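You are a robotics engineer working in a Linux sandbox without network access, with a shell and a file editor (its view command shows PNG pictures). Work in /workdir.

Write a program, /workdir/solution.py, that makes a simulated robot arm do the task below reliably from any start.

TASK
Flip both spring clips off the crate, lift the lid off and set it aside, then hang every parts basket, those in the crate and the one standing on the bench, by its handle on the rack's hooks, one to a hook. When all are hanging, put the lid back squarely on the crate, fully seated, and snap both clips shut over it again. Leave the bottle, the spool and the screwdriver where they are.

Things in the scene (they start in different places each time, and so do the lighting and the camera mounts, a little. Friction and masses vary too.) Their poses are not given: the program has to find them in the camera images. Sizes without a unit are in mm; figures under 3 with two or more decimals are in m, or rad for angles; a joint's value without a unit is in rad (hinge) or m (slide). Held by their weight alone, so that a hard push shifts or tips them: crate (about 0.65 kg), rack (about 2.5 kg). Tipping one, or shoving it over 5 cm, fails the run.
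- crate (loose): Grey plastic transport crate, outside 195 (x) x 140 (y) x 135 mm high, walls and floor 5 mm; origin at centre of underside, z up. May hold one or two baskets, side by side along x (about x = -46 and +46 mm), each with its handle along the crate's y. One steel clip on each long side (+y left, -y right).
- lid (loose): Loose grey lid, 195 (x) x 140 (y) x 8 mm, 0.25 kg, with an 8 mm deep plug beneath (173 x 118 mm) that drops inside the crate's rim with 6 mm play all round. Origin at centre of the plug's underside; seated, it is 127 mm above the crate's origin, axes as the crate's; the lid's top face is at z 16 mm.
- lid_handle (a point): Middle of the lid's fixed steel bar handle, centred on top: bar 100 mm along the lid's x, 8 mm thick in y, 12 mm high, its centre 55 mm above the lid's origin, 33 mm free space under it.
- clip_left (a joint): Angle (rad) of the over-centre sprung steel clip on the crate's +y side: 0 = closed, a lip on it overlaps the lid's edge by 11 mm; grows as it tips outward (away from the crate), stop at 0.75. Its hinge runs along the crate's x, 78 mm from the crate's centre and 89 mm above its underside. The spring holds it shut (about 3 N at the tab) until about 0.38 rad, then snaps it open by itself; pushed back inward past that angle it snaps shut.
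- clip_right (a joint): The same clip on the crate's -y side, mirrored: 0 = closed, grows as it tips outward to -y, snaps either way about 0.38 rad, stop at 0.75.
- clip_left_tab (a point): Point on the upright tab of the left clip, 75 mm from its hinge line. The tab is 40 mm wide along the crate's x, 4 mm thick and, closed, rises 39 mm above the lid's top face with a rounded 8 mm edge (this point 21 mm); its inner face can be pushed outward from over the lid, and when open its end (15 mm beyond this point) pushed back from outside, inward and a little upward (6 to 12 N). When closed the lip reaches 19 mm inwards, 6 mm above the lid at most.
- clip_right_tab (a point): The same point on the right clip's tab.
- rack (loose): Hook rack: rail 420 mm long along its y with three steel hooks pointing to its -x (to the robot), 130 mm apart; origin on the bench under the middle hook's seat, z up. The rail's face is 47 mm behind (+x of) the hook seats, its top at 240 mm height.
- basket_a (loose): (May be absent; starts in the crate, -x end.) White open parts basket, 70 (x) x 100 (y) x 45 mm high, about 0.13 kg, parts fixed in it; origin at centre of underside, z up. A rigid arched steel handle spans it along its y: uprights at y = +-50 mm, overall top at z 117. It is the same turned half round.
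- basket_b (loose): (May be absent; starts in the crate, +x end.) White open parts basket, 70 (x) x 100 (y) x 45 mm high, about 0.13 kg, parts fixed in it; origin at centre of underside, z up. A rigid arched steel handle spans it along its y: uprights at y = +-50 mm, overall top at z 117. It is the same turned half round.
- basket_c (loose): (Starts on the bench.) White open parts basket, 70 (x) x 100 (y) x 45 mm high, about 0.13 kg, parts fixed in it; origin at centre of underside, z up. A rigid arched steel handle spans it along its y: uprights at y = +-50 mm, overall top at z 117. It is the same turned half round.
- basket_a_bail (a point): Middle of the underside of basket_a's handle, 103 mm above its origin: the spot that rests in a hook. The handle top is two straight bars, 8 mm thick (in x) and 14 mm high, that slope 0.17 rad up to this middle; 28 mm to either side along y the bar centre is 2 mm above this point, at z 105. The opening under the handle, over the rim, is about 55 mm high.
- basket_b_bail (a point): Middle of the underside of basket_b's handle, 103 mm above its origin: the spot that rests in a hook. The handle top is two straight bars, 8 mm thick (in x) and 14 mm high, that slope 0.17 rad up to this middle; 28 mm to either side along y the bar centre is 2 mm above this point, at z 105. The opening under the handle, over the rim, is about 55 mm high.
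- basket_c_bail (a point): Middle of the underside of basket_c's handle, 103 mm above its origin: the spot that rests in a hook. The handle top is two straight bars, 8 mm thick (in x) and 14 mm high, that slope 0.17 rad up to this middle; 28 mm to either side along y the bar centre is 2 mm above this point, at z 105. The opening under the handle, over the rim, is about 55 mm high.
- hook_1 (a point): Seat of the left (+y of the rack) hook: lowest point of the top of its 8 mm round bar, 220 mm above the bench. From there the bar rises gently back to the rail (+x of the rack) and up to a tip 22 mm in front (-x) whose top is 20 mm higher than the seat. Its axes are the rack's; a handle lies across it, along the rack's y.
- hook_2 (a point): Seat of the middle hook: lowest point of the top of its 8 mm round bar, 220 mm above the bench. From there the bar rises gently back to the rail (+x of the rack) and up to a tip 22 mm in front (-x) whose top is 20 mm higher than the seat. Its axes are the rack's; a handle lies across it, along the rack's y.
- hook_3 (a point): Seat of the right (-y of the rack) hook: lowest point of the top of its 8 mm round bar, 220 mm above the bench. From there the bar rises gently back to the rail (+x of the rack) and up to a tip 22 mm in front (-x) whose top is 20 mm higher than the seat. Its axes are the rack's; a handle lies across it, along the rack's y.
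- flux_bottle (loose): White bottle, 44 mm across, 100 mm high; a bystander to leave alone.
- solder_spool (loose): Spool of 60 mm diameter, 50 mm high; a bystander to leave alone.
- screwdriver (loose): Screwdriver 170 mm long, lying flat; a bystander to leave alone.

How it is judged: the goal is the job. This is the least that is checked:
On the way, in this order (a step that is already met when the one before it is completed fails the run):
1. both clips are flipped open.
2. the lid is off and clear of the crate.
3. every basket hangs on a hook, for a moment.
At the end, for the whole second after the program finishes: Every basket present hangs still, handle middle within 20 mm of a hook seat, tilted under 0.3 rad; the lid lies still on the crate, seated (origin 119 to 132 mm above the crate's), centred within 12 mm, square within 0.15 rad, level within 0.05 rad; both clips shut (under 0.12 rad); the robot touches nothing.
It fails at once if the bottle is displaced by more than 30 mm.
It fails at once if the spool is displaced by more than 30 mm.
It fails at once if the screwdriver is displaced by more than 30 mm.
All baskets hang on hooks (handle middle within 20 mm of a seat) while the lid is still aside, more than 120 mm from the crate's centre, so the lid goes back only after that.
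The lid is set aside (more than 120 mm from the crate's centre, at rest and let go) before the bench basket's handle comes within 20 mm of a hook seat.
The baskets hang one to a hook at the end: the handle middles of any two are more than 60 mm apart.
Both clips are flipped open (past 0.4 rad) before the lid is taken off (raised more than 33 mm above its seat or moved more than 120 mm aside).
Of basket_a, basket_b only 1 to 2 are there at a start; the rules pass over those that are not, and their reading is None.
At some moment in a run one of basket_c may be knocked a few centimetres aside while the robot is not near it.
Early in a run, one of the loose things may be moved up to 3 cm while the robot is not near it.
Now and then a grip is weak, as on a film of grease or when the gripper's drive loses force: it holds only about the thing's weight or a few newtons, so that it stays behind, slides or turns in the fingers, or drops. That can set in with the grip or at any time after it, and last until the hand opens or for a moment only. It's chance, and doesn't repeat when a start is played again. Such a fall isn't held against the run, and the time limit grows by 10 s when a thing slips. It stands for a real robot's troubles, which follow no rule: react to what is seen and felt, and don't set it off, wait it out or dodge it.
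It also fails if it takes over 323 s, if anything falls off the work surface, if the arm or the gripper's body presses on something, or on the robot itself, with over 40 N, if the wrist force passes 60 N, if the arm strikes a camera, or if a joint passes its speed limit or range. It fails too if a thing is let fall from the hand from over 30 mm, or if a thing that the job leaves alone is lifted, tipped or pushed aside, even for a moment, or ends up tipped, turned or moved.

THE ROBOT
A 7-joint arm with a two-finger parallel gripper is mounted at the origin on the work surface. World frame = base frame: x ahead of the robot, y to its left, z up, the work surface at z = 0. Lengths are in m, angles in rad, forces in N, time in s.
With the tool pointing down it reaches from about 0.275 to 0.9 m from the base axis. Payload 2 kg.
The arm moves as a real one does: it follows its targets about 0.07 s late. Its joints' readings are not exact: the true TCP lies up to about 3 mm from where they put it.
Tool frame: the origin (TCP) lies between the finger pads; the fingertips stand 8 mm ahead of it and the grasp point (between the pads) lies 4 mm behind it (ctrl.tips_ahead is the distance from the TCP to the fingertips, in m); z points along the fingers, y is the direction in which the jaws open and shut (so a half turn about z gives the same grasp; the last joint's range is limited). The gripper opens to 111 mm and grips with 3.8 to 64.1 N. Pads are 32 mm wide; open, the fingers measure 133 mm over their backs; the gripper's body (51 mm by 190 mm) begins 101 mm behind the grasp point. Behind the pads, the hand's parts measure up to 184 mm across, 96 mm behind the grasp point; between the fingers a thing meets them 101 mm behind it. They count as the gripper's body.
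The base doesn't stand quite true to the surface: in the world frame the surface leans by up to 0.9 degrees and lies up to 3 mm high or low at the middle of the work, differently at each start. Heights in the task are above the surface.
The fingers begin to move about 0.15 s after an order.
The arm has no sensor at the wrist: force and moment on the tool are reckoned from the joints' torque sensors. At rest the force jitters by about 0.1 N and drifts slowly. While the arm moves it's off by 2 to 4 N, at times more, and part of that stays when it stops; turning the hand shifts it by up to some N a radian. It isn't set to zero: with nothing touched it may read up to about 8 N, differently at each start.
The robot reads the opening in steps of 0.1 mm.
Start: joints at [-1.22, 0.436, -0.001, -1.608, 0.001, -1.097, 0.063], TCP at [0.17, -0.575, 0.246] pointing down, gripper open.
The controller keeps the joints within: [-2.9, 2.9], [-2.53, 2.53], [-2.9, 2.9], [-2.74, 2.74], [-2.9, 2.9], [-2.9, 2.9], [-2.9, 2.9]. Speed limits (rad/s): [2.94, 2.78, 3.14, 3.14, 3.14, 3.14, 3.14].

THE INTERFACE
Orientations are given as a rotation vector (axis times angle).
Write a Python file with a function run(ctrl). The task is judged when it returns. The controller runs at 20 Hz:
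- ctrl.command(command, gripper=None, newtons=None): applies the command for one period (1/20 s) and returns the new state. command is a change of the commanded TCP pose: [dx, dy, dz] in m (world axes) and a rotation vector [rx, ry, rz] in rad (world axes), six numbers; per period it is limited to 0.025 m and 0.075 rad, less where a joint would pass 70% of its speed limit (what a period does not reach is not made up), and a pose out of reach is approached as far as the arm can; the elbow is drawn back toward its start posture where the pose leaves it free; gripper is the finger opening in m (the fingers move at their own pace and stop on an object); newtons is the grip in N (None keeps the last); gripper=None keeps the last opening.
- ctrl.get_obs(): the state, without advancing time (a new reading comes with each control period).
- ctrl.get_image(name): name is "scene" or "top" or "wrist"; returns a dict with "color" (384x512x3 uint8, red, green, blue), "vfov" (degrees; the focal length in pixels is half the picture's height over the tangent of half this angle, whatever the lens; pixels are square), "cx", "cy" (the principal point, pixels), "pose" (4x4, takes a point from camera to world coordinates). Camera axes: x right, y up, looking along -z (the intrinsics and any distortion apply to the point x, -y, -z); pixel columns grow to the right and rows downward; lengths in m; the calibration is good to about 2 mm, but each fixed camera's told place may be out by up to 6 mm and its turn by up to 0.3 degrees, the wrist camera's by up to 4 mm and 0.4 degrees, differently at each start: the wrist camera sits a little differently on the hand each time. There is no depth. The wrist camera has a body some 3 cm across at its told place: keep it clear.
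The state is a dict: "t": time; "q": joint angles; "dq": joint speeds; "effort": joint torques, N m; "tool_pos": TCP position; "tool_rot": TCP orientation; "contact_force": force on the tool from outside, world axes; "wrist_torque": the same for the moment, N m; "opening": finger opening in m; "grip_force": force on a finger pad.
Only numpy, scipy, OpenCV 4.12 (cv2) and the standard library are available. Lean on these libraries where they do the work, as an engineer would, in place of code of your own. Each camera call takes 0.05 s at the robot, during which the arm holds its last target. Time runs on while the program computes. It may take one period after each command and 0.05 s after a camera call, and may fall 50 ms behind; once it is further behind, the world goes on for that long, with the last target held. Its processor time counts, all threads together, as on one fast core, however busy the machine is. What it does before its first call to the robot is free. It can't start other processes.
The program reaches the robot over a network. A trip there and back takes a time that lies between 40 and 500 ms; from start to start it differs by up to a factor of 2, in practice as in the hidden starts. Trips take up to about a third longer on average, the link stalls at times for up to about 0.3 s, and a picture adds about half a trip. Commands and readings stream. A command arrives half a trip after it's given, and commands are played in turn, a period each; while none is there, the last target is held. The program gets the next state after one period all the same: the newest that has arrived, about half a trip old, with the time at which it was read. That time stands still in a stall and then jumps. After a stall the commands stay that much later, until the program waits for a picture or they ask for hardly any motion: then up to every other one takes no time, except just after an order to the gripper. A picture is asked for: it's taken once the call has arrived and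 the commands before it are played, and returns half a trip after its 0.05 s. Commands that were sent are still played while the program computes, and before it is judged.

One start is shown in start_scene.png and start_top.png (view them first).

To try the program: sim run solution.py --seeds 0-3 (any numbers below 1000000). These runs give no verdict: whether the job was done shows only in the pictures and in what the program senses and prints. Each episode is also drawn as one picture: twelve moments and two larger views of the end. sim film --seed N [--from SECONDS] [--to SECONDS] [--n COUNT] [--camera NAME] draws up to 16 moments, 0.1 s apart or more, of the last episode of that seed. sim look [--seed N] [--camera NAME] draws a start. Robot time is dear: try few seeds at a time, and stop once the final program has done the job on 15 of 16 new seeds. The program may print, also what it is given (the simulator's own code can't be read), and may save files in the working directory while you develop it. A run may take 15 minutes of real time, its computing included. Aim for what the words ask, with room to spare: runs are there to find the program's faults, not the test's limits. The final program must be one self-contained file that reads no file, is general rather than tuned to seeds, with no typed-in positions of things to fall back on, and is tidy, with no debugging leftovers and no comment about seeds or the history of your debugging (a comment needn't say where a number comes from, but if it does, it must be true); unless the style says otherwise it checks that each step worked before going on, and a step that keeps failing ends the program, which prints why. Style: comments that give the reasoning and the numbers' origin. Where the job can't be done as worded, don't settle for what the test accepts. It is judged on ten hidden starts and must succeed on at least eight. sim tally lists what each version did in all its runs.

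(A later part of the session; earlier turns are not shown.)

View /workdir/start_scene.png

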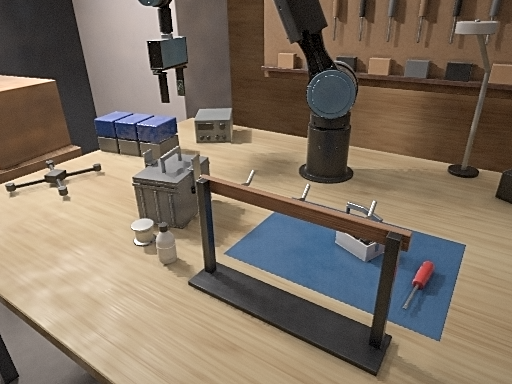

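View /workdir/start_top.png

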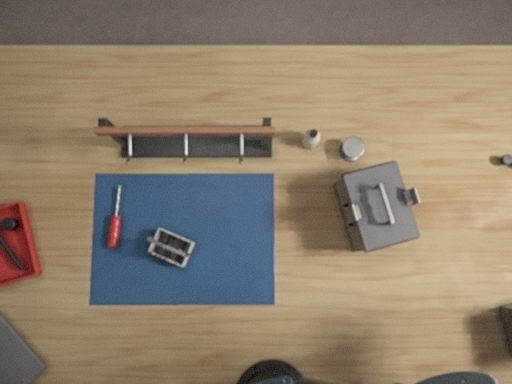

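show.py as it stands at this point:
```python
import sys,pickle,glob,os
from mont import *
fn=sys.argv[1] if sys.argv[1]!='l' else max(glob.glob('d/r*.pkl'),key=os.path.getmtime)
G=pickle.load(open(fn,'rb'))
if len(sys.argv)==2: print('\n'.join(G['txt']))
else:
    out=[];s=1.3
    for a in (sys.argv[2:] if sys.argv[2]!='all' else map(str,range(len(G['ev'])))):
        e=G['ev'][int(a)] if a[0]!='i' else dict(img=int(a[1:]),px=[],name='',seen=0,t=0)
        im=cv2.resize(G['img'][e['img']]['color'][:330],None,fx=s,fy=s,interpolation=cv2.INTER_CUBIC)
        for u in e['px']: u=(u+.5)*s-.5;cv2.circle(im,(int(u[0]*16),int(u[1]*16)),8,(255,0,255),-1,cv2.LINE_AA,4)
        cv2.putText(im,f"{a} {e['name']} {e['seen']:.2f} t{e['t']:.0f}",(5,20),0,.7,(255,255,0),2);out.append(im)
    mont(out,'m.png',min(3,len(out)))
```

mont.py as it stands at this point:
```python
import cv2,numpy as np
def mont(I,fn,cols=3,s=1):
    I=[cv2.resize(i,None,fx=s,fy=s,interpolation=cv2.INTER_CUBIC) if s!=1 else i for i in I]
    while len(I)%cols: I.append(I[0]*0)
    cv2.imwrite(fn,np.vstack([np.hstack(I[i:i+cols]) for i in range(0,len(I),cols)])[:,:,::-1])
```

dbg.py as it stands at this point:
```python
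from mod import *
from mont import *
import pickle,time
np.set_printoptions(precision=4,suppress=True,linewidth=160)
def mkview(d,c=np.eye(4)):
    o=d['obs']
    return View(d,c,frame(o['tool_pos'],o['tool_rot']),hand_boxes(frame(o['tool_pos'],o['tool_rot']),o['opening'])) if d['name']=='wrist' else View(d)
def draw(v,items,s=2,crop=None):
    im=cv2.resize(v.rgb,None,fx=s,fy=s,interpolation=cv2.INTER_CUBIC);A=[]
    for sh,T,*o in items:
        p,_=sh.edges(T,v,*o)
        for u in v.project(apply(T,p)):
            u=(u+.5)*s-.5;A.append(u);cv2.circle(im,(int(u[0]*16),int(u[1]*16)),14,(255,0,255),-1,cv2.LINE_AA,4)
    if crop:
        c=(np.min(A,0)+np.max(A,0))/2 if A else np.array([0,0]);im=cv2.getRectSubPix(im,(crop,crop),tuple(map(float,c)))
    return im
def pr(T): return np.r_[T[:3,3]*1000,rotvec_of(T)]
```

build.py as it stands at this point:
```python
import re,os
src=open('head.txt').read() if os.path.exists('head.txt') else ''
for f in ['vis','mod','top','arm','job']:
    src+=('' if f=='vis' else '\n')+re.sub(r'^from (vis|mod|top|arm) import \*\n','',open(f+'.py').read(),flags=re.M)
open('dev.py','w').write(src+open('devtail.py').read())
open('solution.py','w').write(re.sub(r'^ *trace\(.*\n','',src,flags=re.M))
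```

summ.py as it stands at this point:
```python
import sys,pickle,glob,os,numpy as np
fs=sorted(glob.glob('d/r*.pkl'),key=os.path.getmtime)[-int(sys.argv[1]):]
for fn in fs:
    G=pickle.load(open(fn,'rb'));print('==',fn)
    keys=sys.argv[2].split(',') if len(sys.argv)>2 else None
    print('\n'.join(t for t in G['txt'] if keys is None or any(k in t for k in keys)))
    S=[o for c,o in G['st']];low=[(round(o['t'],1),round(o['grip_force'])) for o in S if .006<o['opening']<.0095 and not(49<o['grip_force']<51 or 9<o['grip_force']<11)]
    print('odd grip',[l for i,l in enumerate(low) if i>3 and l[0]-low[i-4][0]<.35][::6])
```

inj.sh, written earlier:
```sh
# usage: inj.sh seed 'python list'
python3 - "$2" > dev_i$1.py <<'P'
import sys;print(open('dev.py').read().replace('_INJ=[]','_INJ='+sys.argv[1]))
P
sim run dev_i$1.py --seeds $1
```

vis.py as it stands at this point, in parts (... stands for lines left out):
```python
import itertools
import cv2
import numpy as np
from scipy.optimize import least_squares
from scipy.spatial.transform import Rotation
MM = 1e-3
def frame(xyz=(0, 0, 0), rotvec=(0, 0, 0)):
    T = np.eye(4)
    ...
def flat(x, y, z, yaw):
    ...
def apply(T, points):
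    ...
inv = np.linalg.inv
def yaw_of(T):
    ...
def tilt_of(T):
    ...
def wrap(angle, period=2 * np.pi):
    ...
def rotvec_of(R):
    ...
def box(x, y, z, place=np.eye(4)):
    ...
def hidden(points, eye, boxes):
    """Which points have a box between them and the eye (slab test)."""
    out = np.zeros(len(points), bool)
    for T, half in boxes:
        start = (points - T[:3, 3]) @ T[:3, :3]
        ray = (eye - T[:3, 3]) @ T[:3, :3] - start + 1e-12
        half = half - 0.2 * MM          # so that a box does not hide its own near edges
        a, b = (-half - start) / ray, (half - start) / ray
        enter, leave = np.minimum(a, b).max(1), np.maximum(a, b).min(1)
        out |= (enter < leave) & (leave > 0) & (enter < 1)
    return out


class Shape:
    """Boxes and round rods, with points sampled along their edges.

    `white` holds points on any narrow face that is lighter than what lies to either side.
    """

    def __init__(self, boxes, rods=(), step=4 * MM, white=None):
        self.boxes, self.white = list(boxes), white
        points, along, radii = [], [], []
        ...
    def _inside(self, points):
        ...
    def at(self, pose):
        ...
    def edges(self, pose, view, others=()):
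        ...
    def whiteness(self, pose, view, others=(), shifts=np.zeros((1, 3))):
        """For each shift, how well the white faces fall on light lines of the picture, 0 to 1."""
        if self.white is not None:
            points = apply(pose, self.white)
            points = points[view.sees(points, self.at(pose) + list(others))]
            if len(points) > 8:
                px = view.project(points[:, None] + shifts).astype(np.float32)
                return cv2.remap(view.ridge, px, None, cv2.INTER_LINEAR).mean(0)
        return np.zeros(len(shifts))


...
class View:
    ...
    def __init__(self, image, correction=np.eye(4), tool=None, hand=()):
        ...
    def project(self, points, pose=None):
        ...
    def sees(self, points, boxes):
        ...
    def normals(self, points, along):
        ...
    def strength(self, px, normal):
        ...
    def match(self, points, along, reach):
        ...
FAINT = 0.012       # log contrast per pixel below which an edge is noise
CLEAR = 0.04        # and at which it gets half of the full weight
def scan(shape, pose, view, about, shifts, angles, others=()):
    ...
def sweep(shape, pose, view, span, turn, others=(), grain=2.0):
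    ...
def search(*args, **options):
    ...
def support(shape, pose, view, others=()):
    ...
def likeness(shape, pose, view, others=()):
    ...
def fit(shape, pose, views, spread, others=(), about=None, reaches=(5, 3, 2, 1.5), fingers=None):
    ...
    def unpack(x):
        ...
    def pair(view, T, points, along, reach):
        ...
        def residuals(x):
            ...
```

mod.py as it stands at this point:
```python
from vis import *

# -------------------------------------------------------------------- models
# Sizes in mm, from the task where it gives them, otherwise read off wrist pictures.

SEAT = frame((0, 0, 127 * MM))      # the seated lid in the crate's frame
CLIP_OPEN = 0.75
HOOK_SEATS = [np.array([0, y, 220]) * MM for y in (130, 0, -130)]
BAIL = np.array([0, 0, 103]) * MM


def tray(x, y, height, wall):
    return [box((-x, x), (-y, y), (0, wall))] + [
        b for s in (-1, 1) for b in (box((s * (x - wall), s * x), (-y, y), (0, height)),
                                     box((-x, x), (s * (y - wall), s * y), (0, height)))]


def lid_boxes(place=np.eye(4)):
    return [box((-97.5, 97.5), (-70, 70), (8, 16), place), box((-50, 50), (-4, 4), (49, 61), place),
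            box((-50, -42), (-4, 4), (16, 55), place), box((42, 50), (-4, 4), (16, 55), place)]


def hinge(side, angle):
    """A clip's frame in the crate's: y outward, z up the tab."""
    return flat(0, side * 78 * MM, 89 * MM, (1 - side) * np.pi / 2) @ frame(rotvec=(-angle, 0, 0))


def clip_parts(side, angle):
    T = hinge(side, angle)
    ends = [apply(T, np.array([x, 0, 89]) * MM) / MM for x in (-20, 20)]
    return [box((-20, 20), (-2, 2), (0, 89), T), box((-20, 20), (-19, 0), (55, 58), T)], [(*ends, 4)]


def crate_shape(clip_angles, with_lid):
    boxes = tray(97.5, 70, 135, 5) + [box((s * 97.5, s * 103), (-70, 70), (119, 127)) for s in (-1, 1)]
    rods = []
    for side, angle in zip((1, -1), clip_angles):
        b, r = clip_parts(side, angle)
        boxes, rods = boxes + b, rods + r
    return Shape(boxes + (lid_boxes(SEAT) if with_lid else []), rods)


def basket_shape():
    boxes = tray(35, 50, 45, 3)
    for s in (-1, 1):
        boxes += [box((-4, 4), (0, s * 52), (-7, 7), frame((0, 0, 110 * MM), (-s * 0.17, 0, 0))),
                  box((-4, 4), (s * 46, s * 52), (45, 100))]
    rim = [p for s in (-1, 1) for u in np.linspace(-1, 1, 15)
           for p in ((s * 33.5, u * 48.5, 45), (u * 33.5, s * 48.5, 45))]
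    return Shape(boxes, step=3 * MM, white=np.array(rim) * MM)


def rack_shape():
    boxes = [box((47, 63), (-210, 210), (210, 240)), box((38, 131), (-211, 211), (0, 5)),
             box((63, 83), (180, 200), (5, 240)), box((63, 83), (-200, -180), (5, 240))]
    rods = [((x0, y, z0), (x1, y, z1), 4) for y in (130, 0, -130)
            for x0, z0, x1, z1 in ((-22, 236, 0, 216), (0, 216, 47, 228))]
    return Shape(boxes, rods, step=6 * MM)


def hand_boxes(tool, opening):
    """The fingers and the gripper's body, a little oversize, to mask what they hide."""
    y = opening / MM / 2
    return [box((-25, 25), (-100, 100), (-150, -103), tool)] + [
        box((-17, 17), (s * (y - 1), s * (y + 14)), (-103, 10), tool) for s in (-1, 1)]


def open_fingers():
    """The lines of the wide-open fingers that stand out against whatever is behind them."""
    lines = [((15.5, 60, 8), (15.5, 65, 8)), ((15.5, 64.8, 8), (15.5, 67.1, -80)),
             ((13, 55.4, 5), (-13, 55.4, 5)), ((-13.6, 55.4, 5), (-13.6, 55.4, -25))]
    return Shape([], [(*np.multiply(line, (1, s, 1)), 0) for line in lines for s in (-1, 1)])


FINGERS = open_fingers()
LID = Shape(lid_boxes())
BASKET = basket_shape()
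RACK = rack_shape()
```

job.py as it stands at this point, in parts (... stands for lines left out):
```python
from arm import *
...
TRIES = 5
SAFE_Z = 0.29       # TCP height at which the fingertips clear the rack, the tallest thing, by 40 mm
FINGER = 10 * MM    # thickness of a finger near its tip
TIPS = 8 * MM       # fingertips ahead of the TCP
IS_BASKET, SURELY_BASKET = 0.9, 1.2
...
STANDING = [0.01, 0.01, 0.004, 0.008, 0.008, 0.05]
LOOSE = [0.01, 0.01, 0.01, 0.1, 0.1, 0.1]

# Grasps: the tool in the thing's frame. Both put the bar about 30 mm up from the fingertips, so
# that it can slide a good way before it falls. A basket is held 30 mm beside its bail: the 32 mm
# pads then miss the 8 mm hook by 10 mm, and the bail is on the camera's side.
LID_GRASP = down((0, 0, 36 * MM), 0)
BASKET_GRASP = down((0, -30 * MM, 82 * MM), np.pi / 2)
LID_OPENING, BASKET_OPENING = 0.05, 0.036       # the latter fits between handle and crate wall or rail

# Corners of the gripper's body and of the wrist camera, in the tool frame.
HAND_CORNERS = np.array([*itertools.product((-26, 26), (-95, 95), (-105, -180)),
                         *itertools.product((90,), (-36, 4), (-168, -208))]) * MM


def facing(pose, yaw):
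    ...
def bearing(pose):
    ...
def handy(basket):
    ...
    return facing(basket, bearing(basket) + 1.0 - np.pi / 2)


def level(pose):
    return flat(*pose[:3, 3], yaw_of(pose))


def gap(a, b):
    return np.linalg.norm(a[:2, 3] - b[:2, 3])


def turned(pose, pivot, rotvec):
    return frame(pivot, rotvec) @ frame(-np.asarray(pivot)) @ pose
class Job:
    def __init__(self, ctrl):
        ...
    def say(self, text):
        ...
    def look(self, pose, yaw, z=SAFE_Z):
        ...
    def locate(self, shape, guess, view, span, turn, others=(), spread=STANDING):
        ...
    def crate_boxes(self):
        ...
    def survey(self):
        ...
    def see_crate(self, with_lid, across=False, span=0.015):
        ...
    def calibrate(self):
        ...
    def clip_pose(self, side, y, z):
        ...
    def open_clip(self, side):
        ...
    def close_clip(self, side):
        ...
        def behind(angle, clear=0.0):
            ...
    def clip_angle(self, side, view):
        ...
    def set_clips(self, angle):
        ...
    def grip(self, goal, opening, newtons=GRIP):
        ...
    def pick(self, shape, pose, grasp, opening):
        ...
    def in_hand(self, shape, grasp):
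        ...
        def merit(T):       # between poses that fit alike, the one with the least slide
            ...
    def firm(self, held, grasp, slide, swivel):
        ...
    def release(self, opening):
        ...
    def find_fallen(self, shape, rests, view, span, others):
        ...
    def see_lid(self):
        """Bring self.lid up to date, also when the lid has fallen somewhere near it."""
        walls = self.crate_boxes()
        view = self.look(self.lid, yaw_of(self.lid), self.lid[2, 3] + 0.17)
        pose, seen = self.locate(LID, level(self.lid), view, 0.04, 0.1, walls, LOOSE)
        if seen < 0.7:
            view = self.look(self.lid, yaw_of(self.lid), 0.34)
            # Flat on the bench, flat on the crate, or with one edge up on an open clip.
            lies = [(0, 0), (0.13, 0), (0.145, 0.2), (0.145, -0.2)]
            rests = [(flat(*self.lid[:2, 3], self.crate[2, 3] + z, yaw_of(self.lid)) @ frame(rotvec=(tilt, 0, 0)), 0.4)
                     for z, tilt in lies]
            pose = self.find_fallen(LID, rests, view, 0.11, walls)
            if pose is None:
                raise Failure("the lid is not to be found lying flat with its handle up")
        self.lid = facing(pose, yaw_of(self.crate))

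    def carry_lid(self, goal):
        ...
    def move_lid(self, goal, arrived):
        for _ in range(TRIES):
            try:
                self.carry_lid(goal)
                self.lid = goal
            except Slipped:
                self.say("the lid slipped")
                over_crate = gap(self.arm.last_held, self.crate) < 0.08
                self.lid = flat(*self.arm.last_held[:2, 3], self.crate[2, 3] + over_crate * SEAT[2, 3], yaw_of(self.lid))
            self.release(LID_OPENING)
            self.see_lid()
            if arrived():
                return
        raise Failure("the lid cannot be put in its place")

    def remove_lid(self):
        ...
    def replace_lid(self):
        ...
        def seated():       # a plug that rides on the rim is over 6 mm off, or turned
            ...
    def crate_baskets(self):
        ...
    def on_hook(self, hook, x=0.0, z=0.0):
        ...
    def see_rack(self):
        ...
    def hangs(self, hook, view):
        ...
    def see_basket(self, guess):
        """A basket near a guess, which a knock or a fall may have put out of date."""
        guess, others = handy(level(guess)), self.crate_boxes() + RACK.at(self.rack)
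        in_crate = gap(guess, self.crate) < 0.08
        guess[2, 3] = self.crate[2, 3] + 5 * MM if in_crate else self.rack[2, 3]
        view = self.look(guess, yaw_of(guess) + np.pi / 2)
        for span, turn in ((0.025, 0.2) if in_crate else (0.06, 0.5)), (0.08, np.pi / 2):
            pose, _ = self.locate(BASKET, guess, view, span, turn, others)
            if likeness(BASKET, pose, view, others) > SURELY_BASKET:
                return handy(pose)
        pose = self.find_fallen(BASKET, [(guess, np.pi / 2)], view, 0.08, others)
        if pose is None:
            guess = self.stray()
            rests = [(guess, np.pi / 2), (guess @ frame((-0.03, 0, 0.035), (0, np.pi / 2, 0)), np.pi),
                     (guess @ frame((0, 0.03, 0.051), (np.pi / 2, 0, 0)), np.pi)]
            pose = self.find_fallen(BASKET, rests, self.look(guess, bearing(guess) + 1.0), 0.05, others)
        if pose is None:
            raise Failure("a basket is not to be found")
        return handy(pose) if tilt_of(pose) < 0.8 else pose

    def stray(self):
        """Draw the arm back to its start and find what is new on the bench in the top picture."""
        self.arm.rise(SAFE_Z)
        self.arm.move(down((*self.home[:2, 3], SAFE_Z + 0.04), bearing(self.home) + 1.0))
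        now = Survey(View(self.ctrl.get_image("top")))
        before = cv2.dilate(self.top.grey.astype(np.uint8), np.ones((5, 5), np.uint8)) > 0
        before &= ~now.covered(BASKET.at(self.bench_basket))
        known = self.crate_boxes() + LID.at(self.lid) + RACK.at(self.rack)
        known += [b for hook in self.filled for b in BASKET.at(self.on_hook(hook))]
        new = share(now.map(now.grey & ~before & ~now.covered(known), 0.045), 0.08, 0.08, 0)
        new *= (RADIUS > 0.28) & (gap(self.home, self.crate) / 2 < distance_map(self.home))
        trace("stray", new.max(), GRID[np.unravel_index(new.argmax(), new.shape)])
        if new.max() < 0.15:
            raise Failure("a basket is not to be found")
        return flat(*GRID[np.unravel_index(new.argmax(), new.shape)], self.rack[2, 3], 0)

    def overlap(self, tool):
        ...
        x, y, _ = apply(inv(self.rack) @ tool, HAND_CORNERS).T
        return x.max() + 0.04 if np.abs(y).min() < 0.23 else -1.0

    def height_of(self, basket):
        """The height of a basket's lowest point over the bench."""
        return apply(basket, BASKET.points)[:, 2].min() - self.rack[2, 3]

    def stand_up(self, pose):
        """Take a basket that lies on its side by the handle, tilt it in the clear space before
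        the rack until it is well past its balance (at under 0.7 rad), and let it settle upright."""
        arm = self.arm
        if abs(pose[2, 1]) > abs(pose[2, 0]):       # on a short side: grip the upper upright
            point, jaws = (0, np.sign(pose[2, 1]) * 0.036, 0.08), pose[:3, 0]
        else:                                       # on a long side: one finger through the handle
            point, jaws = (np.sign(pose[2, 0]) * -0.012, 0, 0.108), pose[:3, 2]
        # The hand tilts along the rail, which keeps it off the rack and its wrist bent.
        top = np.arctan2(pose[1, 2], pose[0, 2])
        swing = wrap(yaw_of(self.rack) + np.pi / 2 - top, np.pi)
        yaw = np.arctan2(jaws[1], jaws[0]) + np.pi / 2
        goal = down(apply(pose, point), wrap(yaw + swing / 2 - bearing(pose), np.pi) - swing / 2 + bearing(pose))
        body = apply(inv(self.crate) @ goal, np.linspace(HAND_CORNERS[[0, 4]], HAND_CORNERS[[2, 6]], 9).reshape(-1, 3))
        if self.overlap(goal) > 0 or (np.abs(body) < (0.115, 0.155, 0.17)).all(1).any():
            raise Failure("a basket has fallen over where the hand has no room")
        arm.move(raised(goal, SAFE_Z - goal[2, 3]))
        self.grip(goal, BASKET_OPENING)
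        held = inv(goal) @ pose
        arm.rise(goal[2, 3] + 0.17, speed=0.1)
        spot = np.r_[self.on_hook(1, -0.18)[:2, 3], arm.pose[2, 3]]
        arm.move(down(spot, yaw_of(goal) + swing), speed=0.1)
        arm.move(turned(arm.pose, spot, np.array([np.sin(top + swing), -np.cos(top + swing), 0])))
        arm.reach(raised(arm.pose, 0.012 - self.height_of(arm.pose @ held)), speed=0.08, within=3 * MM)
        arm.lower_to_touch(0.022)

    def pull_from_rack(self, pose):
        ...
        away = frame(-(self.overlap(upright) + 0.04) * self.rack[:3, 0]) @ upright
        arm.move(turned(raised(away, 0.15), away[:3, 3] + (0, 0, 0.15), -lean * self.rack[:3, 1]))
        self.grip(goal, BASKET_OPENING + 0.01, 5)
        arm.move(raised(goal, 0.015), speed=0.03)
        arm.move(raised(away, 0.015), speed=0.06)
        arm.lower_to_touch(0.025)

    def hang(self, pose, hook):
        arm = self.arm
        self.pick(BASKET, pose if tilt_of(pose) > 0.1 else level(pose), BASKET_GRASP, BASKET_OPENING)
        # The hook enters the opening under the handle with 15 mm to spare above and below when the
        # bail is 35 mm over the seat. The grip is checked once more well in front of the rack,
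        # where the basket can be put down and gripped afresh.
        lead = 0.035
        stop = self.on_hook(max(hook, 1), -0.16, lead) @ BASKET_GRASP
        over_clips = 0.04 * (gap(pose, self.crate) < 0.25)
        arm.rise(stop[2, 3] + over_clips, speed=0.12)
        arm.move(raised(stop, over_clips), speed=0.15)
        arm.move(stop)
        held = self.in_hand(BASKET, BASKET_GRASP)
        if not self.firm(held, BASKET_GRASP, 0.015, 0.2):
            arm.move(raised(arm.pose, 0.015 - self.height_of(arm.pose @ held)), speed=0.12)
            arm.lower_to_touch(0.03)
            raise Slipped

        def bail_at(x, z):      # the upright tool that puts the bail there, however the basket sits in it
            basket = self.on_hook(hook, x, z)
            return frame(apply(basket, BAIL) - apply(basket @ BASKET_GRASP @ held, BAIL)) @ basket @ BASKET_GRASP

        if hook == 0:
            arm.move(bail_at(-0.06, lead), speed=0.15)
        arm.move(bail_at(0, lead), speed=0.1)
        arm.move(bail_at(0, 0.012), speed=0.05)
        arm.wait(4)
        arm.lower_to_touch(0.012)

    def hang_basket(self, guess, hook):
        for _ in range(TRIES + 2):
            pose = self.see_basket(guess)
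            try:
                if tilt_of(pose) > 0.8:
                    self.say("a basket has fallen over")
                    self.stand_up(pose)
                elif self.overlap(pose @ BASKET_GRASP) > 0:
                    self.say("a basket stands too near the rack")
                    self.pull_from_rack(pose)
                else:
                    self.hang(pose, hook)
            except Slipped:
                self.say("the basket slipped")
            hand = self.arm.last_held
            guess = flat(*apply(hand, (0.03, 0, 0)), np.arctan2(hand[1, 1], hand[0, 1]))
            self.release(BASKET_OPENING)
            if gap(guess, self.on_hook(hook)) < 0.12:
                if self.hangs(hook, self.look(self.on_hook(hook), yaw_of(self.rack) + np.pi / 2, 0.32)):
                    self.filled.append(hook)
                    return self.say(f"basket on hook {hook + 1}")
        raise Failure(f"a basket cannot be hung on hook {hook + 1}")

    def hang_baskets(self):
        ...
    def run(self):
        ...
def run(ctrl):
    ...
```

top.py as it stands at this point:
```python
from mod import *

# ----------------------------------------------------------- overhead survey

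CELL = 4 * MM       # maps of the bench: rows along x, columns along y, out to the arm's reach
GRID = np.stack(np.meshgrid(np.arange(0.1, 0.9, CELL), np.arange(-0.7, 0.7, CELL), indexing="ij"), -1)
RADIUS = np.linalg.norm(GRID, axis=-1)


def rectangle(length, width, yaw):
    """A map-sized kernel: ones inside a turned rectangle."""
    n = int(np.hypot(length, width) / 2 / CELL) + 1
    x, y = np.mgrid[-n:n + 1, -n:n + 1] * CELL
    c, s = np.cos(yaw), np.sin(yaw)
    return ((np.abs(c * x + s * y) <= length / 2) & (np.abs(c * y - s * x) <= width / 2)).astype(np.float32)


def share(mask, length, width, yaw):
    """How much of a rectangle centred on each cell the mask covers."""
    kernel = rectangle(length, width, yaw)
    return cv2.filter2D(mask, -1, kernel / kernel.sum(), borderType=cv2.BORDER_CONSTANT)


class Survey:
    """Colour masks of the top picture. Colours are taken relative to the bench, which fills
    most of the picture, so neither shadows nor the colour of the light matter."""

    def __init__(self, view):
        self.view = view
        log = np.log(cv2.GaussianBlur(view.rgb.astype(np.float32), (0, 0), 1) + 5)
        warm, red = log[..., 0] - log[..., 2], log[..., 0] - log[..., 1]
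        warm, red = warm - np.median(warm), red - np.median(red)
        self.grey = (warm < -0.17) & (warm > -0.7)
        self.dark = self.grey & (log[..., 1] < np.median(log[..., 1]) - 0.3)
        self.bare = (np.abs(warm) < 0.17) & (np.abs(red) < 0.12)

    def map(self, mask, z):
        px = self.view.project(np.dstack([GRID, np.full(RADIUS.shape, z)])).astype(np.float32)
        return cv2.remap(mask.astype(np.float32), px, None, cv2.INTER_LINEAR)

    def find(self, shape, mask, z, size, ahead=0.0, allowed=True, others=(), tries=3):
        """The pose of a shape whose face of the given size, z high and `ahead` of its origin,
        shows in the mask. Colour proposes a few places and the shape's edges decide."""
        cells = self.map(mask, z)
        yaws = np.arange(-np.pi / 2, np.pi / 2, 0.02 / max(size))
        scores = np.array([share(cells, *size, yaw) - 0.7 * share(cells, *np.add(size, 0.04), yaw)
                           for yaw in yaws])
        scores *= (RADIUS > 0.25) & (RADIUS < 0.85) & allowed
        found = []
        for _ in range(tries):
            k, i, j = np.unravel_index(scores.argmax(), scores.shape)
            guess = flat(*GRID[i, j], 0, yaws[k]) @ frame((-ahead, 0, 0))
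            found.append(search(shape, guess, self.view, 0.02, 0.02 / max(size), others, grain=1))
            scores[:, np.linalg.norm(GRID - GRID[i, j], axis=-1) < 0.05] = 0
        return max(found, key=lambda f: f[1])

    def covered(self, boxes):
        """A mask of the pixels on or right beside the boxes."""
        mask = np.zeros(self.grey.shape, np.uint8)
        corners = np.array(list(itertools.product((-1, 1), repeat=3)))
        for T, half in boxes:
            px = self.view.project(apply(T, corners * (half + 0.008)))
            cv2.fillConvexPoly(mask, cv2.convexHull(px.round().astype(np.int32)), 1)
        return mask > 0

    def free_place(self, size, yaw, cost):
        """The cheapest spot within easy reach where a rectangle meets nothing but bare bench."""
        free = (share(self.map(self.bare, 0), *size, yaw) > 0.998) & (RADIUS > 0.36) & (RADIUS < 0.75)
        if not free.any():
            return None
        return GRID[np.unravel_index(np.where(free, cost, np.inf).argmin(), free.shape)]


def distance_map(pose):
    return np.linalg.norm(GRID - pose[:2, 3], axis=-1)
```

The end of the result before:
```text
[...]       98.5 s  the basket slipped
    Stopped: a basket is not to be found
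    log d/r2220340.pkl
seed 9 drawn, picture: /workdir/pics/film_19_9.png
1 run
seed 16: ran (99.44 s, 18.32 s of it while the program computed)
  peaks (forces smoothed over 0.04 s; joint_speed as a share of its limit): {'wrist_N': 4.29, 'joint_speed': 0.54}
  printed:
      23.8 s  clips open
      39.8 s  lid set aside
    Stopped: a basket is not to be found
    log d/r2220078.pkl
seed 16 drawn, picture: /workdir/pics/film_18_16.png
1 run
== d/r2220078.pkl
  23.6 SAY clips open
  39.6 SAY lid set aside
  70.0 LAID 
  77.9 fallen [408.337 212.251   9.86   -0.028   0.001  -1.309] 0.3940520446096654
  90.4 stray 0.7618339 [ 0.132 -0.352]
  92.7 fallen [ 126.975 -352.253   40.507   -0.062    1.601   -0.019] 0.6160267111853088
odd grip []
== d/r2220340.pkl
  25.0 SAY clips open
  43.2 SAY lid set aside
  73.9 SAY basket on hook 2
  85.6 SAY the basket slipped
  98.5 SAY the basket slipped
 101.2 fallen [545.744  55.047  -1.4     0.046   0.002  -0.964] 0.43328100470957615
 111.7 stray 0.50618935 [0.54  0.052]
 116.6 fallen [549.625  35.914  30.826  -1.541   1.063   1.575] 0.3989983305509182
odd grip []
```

```bash
cd /workdir; python3 show.py d/r2220340.pkl | sed -n '/INJECT/,$p' | head -12;  python3 - <<'E'
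import pickle
from mont import *
A=pickle.load(open('d/r2220340.pkl','rb'))['img'];B=pickle.load(open('d/r2220078.pkl','rb'))['img']
mont([A[i]['color'] for i in range(-6,0)]+[B[i]['color'] for i in (-3,-2,-1)],'m.png',3,1.3)
E
```

View /workdir/m.png

```text
  97.6 INJECT [ 0.535 -0.253  0.272]
  98.5 SAY the basket slipped
 101.2 e18 i24 basket [433.42  -55.888  -1.479  -0.004   0.002   0.057] score 0.11 seen 0.23 n 549
 101.2 e19 i24 basket [544.483  54.417  -2.857   0.008  -0.003  -0.964] score 0.35 seen 0.32 n 641
 101.2 e20 i24 basket [545.616  55.209  -3.055   0.035  -0.021  -0.963] score 0.35 seen 0.41 n 640
 101.2 e21 i24 basket [548.128  48.717  -4.119   0.019  -0.015  -1.087] score 0.30 seen 0.30 n 558
 101.2 e22 i24 basket [545.338  55.247  -3.125   0.044  -0.008  -0.96 ] score 0.36 seen 0.42 n 639
 101.2 e23 i24 basket [545.744  55.047  -1.4     0.046   0.002  -0.964] score 0.35 seen 0.43 n 637
 101.2 fallen [545.744  55.047  -1.4     0.046   0.002  -0.964] 0.43328100470957615
 111.7 stray 0.50618935 [0.54  0.052]
 116.6 e24 i26 basket [545.476  55.189   5.136   0.047   0.032  -0.962] score 0.41 seen 0.36 n 540
 116.6 e25 i26 basket [543.178  52.437  -4.     -0.009   0.02   -0.967] score 0.37 seen 0.35 n 536
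```

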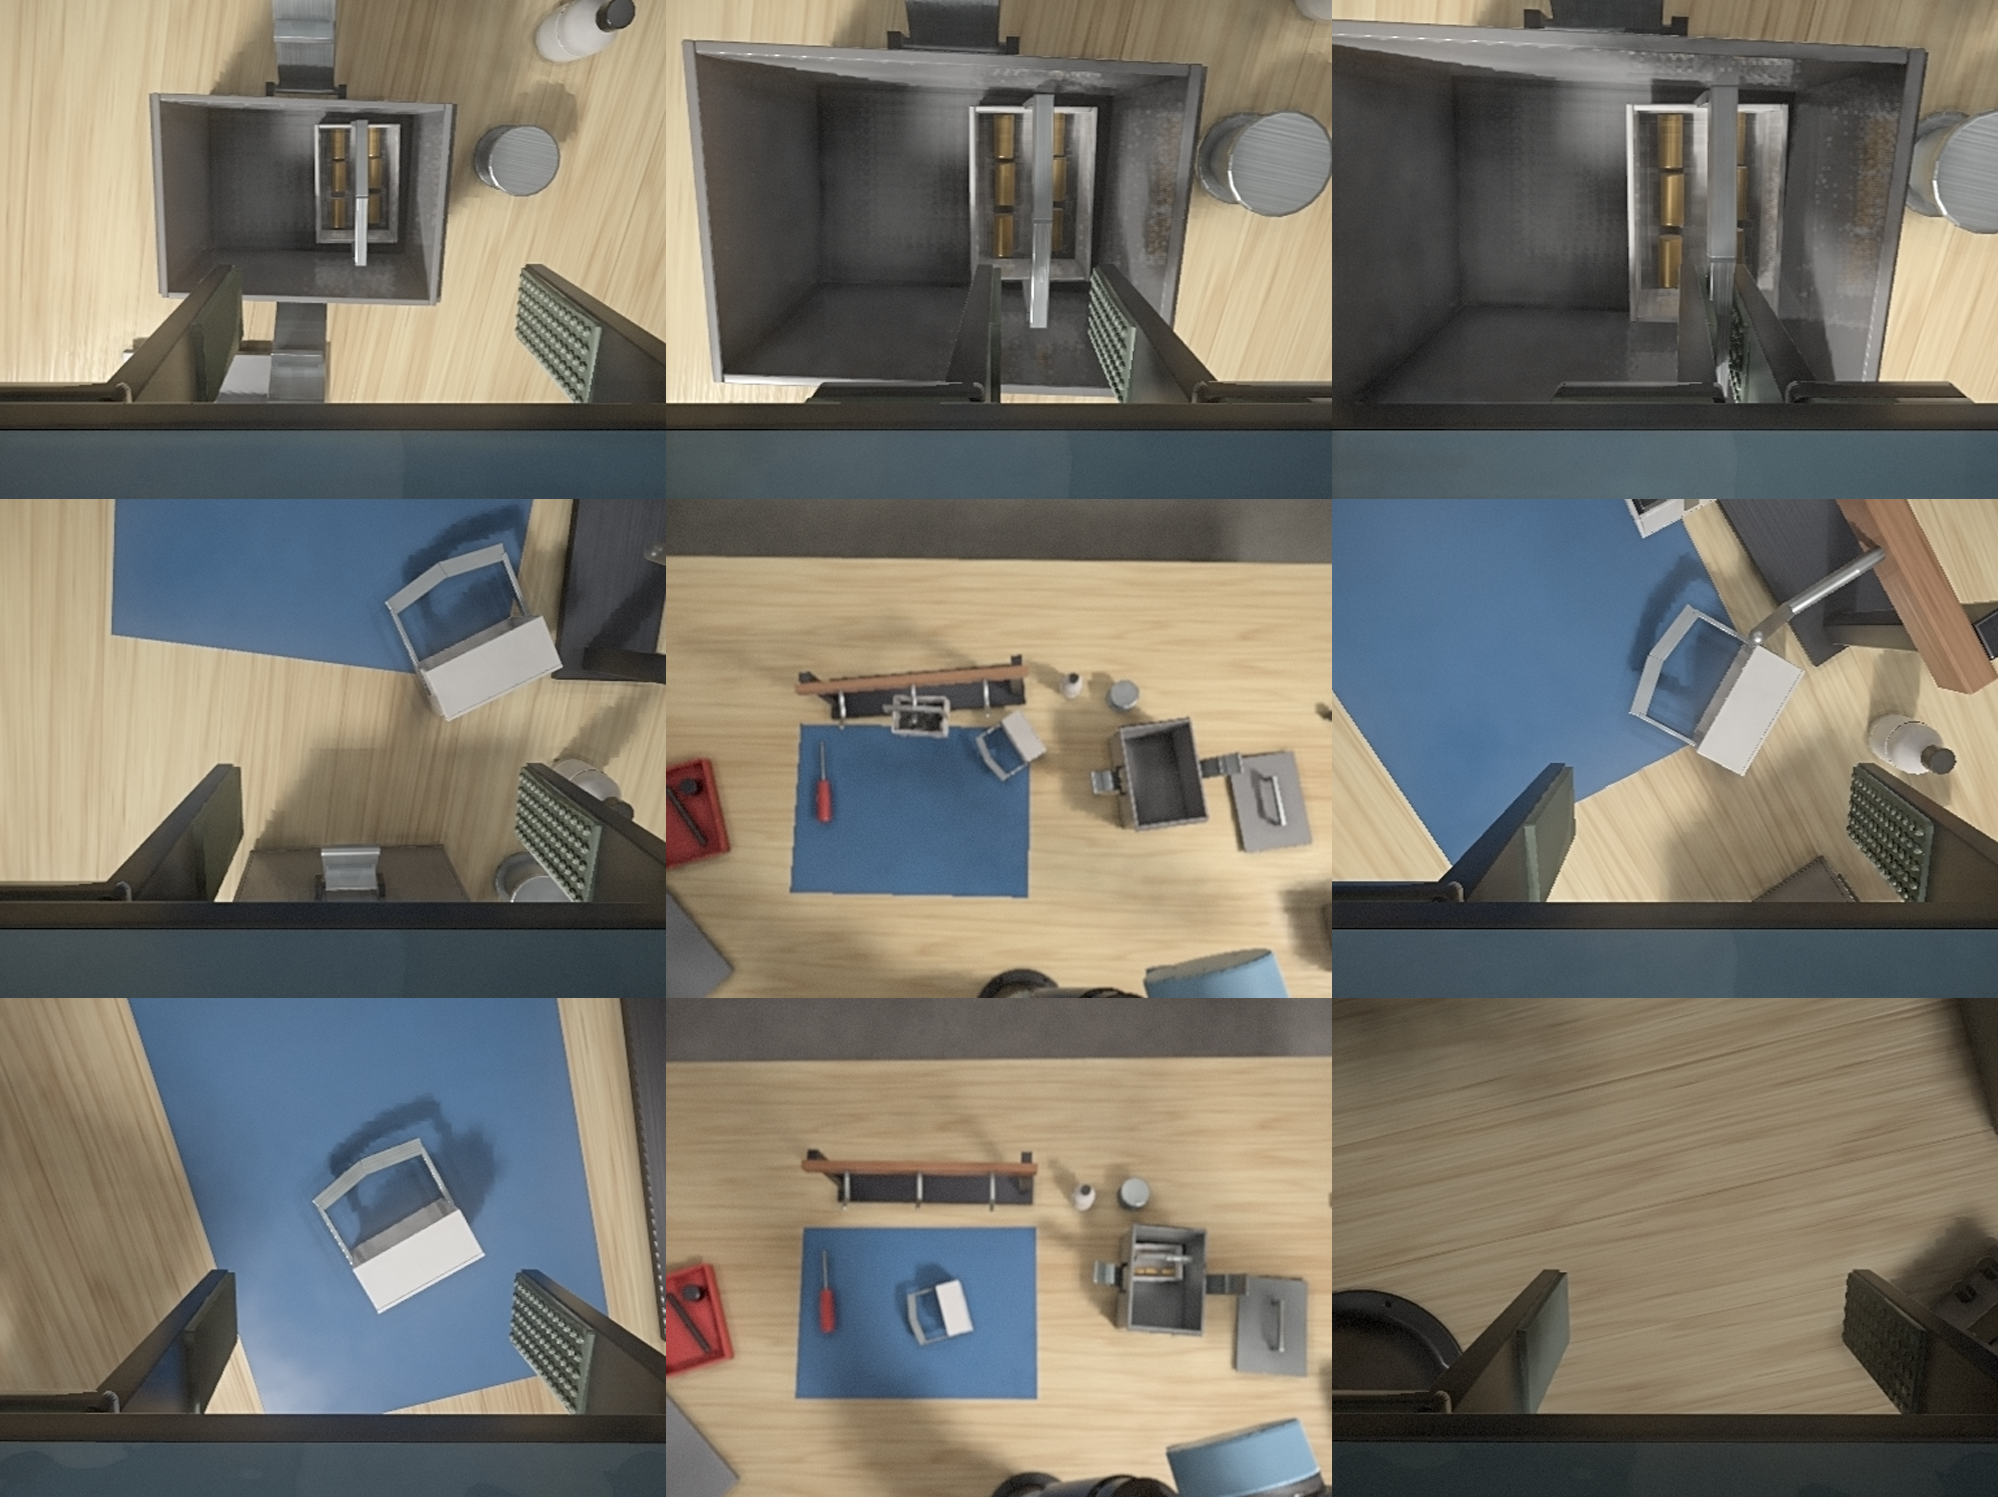

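```bash
cd /workdir; cat > t10.py <<'E'
from dbg import *
from job import *
out=[]
for fn,i,g in[('d/r2220340.pkl',-1,(.54,.052)),('d/r2220340.pkl',-3,(.54,.052)),('d/r2220078.pkl',-3,(.41,.2))]:
    G=pickle.load(open(fn,'rb'));I=G['img'];E=G['ev'];v=mkview(I[i]);v.pose=[e for e in E if e['img']==len(I)+i][0]['cam'];o=E[-1]['others']
    for w in(BASKET.white,None):
      B=basket_shape();B.white=w;best=[]
      for a in(0,.15,.3,.45):
        r=flat(*g,0,0)@frame((-.03,0,0),(0,np.pi/2+a,0));r[2,3]-=apply(r,B.points)[:,2].min();t=time.time()
        p,s=sweep(B,r,v,.04,np.pi,o,3)[0];p,_=search(B,p,v,.005,.04,o);p=fit(B,p,[v],LOOSE,o);su=support(B,p,v,o);print(w is None,a,round(s,2),pr(p),round(tilt_of(p),2),round(su,2),round(time.time()-t,1));best.append((su,p))
    out.append(draw(v,[(B,max(best,key=lambda b:b[0])[1],o)],3,500))
mont(out,'m.png')
E
python3 t10.py
```

View /workdir/m.png

```text
False 0 0.75 [504.2997 116.7646  43.329    0.8231   1.4798  -0.748 ] 1.64 0.33 2.3
False 0.15 0.69 [554.1533  31.6151  30.2637  -1.7423   0.9795   1.5174] 1.72 0.34 2.4
False 0.3 0.36 [588.0698  -4.2207  55.4961  -1.9305   0.9546   1.4126] 1.86 0.5 2.3
False 0.45 0.3 [583.1826  -2.9064  59.2412  -2.0099   0.9945   1.3585] 1.95 0.45 2.7
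True 0 0.52 [586.3016  -8.2961  35.3952  -1.6257   0.8844   1.6574] 1.57 0.82 2.0
True 0.15 0.4 [590.0556 -12.7247  40.2364  -1.7962   0.9552   1.5193] 1.74 0.71 2.1
True 0.3 0.36 [592.734  -14.587   40.5867  -1.8946   0.9597   1.4127] 1.84 0.69 2.0
True 0.45 0.3 [583.1826  -2.9064  59.2412  -2.0099   0.9945   1.3585] 1.95 0.45 2.4
False 0 0.68 [586.5166  -7.042   36.8921  -1.6404   0.8311   1.6277] 1.57 0.83 1.6
False 0.15 0.61 [555.3402  30.6984  29.4927  -1.7682   0.9159   1.5304] 1.71 0.43 1.6
False 0.3 0.58 [561.9643  29.8213  40.6003  -1.9616   0.9111   1.3899] 1.88 0.41 1.5
False 0.45 0.31 [577.3268  -5.2424  56.1391  -1.9575   1.1443   1.24  ] 2.01 0.42 1.8
True 0 0.56 [586.6557  -6.9613  36.6413  -1.6403   0.8297   1.6271] 1.57 0.83 1.3
True 0.15 0.38 [590.6856 -11.6567  36.8559  -1.7937   0.9188   1.507 ] 1.73 0.62 1.3
True 0.3 0.34 [593.0697 -14.2595  36.6902  -1.8863   0.9631   1.4238] 1.84 0.59 1.4
True 0.45 0.31 [577.3268  -5.2424  56.1391  -1.9575   1.1443   1.24  ] 2.01 0.42 1.6
False 0 0.77 [430.8398 141.5474  39.2299  -1.4201   1.0521   1.4103] 1.57 0.81 1.6
False 0.15 0.58 [431.2336 141.285   36.2571  -1.4459   1.0616   1.3779] 1.6 0.65 1.6
False 0.3 0.73 [414.5951 180.8268  41.5698  -1.5563   1.3144   1.1668] 1.86 0.3 1.6
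False 0.45 0.37 [408.6534 217.4563  56.6597   1.2796   1.6804  -0.739 ] 2.03 0.46 1.7
True 0 0.62 [430.8398 141.5474  39.2299  -1.4201   1.0521   1.4103] 1.57 0.81 1.3
True 0.15 0.38 [432.5363 141.671   38.983   -1.4495   1.0118   1.3804] 1.58 0.86 1.3
True 0.3 0.42 [430.3706 144.9121  47.5566  -1.7117   1.2441   1.1363] 1.93 0.42 1.4
True 0.45 0.37 [408.6534 217.4563  56.6597   1.2796   1.6804  -0.739 ] 2.03 0.46 1.6
```

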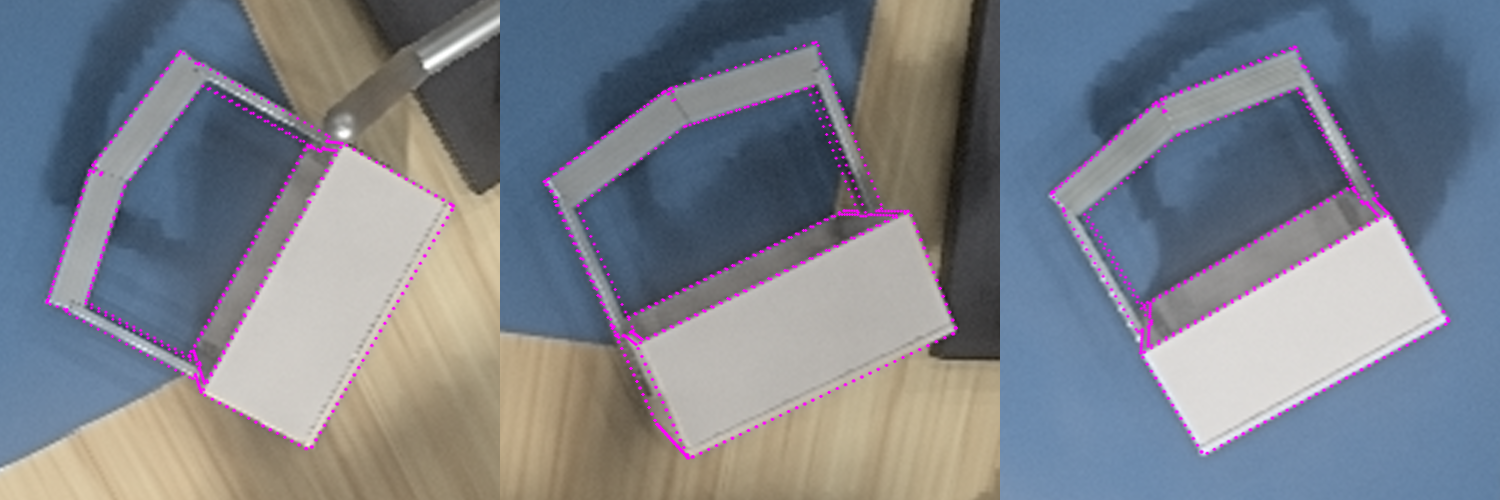

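```bash
cd /workdir; python3 - <<'E'
s=open('vis.py').read()
s=s.replace("        if self.white is not None:\n","        if self.white is not None and tilt_of(pose) < 0.8:\n").replace("`white` holds points on any narrow face that","`white` holds points on any narrow top face that")
open('vis.py','w').write(s)
s=open('mod.py').read()
s=s.replace("(s * 46, s * 52)","(s * 47.5, s * 52)")
open('mod.py','w').write(s)
s=open('job.py').read()
s=s.replace("(gap(self.home, self.crate) / 2 < distance_map(self.home))","(np.abs(wrap(BEARING - bearing(self.home))) > 0.65)      # not the arm itself")
s=s.replace("if tilt_of(pose) < 0.8 else pose","if upright(pose) else pose")
s=s.replace("def gap(a, b):","def upright(pose):\n    return tilt_of(pose) < 0.8\n\n\ndef gap(a, b):")
a=s.index("    def stand_up");b=s.index("    def hang(self")
s=s[:a]+'''    def lying_grasp(self, pose):
        """The tool on the handle of a basket that lies on its side, and the turn about the vertical
        that lines the basket up with the rail."""
        if abs(pose[2, 1]) > abs(pose[2, 0]):       # on a short side: grip the upper upright
            point, jaws = (0, np.sign(pose[2, 1]) * 0.036, 0.08), pose[:3, 0]
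        else:                                       # on a long side: one finger through the handle
            point, jaws = (np.sign(pose[2, 0]) * -0.007, 0, 0.108), pose[:3, 2]
        swing = wrap(yaw_of(self.rack) + np.pi / 2 - np.arctan2(pose[1, 2], pose[0, 2]), np.pi)
        centre = bearing(pose) - swing / 2          # keeps the last joint in range before and after
        yaw = centre + wrap(np.arctan2(jaws[1], jaws[0]) + np.pi / 2 - centre, np.pi)
        goal = down(apply(pose, point), yaw)
        body = np.linspace(HAND_CORNERS[[0, 4]], HAND_CORNERS[[2, 6]], 9).reshape(-1, 3)
        if (np.abs(apply(inv(self.crate) @ goal, body)) < (0.115, 0.155, 0.17)).all(1).any():
            raise Failure("a basket has fallen over where the crate leaves the hand no room")
        return goal, swing

    def stand_up(self, pose):
        """Carry a lying basket to the clear space before the rack, tilt it by 1 rad, well past its
        balance at 0.7 rad or less, and put it down to settle upright. The hand tilts along the
        rail, which keeps it off the rack and its wrist bent."""
        arm = self.arm
        goal, swing = self.lying_grasp(pose)
        arm.move(raised(goal, SAFE_Z - goal[2, 3]))
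        self.grip(goal, BASKET_OPENING)
        held = inv(goal) @ pose
        arm.rise(goal[2, 3] + 0.17, speed=0.1)
        spot = np.r_[self.on_hook(1, -0.18)[:2, 3], arm.pose[2, 3]]
        arm.move(down(spot, yaw_of(goal) + swing), speed=0.1)
        arm.move(turned(arm.pose, spot, np.cross((arm.pose @ held)[:3, 2], (0, 0, 1))))
        arm.reach(raised(arm.pose, 0.012 - self.height_of(arm.pose @ held)), speed=0.08, within=3 * MM)
        arm.lower_to_touch(0.022)

    def pull_from_rack(self, grasp):
        """Fetch a basket from so near the hooks that the hand, upright at grasp, would strike them.
        The hand leans away and grips lightly, so that the handle can turn in the pads."""
        arm, back = self.arm, -self.rack[:3, 0]
        for lean in np.arange(0.2, 0.8, 0.05):
            goal = turned(grasp, grasp[:3, 3] + (0, 0, 0.007), -lean * self.rack[:3, 1])
            if self.overlap(goal) < 0:
                break
        else:
            raise Failure("a basket lies too far under the rack")
        away = frame((self.overlap(grasp) + 0.04) * back) @ grasp
        arm.move(raised(away, SAFE_Z - away[2, 3]))
        arm.reach(goal @ frame((0, 0, -0.15)), speed=0.08, within=5 * MM)
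        self.grip(goal, BASKET_OPENING, 5)
        arm.move(raised(goal, 0.015), speed=0.03)
        arm.move(raised(away, 0.015), speed=0.06)
        arm.lower_to_touch(0.02)

'''+s[b:]
a=s.index("                if tilt_of(pose) > 0.8:");b=s.index("            except Slipped:\n                self.say(\"the basket")
s=s[:a]+'''                if self.overlap(pose @ BASKET_GRASP if upright(pose) else self.lying_grasp(pose)[0]) > 0:
                    self.say("a basket is too near the rack")
                    self.pull_from_rack(pose @ MIDDLE_GRASP if upright(pose) else self.lying_grasp(pose)[0])
                elif upright(pose):
                    self.hang(pose, hook)
                else:
                    self.say("a basket has fallen over")
                    self.stand_up(pose)
'''+s[b:]
s=s.replace("LID_OPENING, BASKET_OPENING =","MIDDLE_GRASP = down((0, 0, 98 * MM), np.pi / 2)      # just for shifting a basket on the bench\nLID_OPENING, BASKET_OPENING =")
# try lying poses locally too, before the trip to the top camera
a=s.index("        pose = self.find_fallen(BASKET, [(guess");b=s.index("        if pose is None:\n            raise Failure(\"a basket is not")
s=s[:a]+'''
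        def rests(place):       # upright, on a long side, on a short side
            return [(place, np.pi / 2), (place @ frame((-0.04, 0, 0.035), (0, np.pi / 2, 0)), np.pi),
                    (place @ frame((0, 0.04, 0.051), (np.pi / 2, 0, 0)), np.pi)]

        pose = self.find_fallen(BASKET, rests(guess), view, 0.05, others)
        if pose is None:
            guess = self.stray()
            pose = self.find_fallen(BASKET, rests(guess), self.look(guess, bearing(guess) + 1.0), 0.05, others)
'''+s[b:]
open('job.py','w').write(s)
s=open('top.py').read()
s=s.replace("RADIUS = np.linalg.norm(GRID, axis=-1)","RADIUS, BEARING = np.linalg.norm(GRID, axis=-1), np.arctan2(GRID[..., 1], GRID[..., 0])")
open('top.py','w').write(s)
E
python3 build.py; sed 's/_LAY=False/_LAY=True/' dev.py > dev_lay.py
bash inj.sh 9 '["J.crate[1,3]+0.004<p[1]<0.0 and p[2]>.268 and abs(yaw_of(J.arm.pose))>1", ]' > o7.txt &
sim run dev_lay.py --seeds 16 > o8.txt; wait; cat o7.txt o8.txt; python3 summ.py 2 stray,fallen,SAY,LAID
```

```text
seed 9: stopped at 130.32 s: the arm or the gripper's body pressed on something with over 40 N (130.32 s, 19.5 s of it while the program computed)
  peaks (forces smoothed over 0.04 s; joint_speed as a share of its limit): {'wrist_N': 68.62, 'joint_speed': 0.78}
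  printed:
      25.5 s  clips open
      42.9 s  lid set aside
      73.0 s  basket on hook 2
      85.6 s  the basket slipped
      88.4 s  a basket has fallen over
    log d/r2222668.pkl
seed 9 drawn, picture: /workdir/pics/film_21_9.png
1 run
seed 16: ran (194.92 s, 20.85 s of it while the program computed)
  peaks (forces smoothed over 0.04 s; joint_speed as a share of its limit): {'wrist_N': 16.88, 'joint_speed': 0.54}
  printed:
      24.1 s  clips open
      40.3 s  lid set aside
      78.4 s  a basket has fallen over
     129.6 s  basket on hook 2
     150.6 s  basket on hook 3
     177.8 s  lid seated
     193.2 s  clips shut
    log d/r2223348.pkl
seed 16 drawn, picture: /workdir/pics/film_20_16.png
1 run
== d/r2222668.pkl
  25.0 SAY clips open
  42.5 SAY lid set aside
  72.6 SAY basket on hook 2
  85.6 SAY the basket slipped
  87.9 fallen [476.781 -56.581  53.279   0.193  -2.133  -2.149] 0.7074954296160878
  87.9 SAY a basket has fallen over
odd grip []
== d/r2223348.pkl
  23.9 SAY clips open
  40.0 SAY lid set aside
  70.3 LAID 
  78.2 fallen [429.409 141.986  39.217  -1.399   1.083   1.424] 0.8732876712328768
  78.2 SAY a basket has fallen over
 129.4 SAY basket on hook 2
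 150.3 SAY basket on hook 3
 177.6 SAY lid seated
 193.0 SAY clips shut
odd grip [(28.2, 41), (29.2, 41), (29.5, 41), (29.8, 41), (30.1, 41), (30.4, 41), (30.7, 41), (31.0, 41), (31.3, 41), (31.6, 41), (31.9, 41), (32.2, 41), (32.5, 41), (32.8, 41), (33.8, 41), (34.1, 41)]
```

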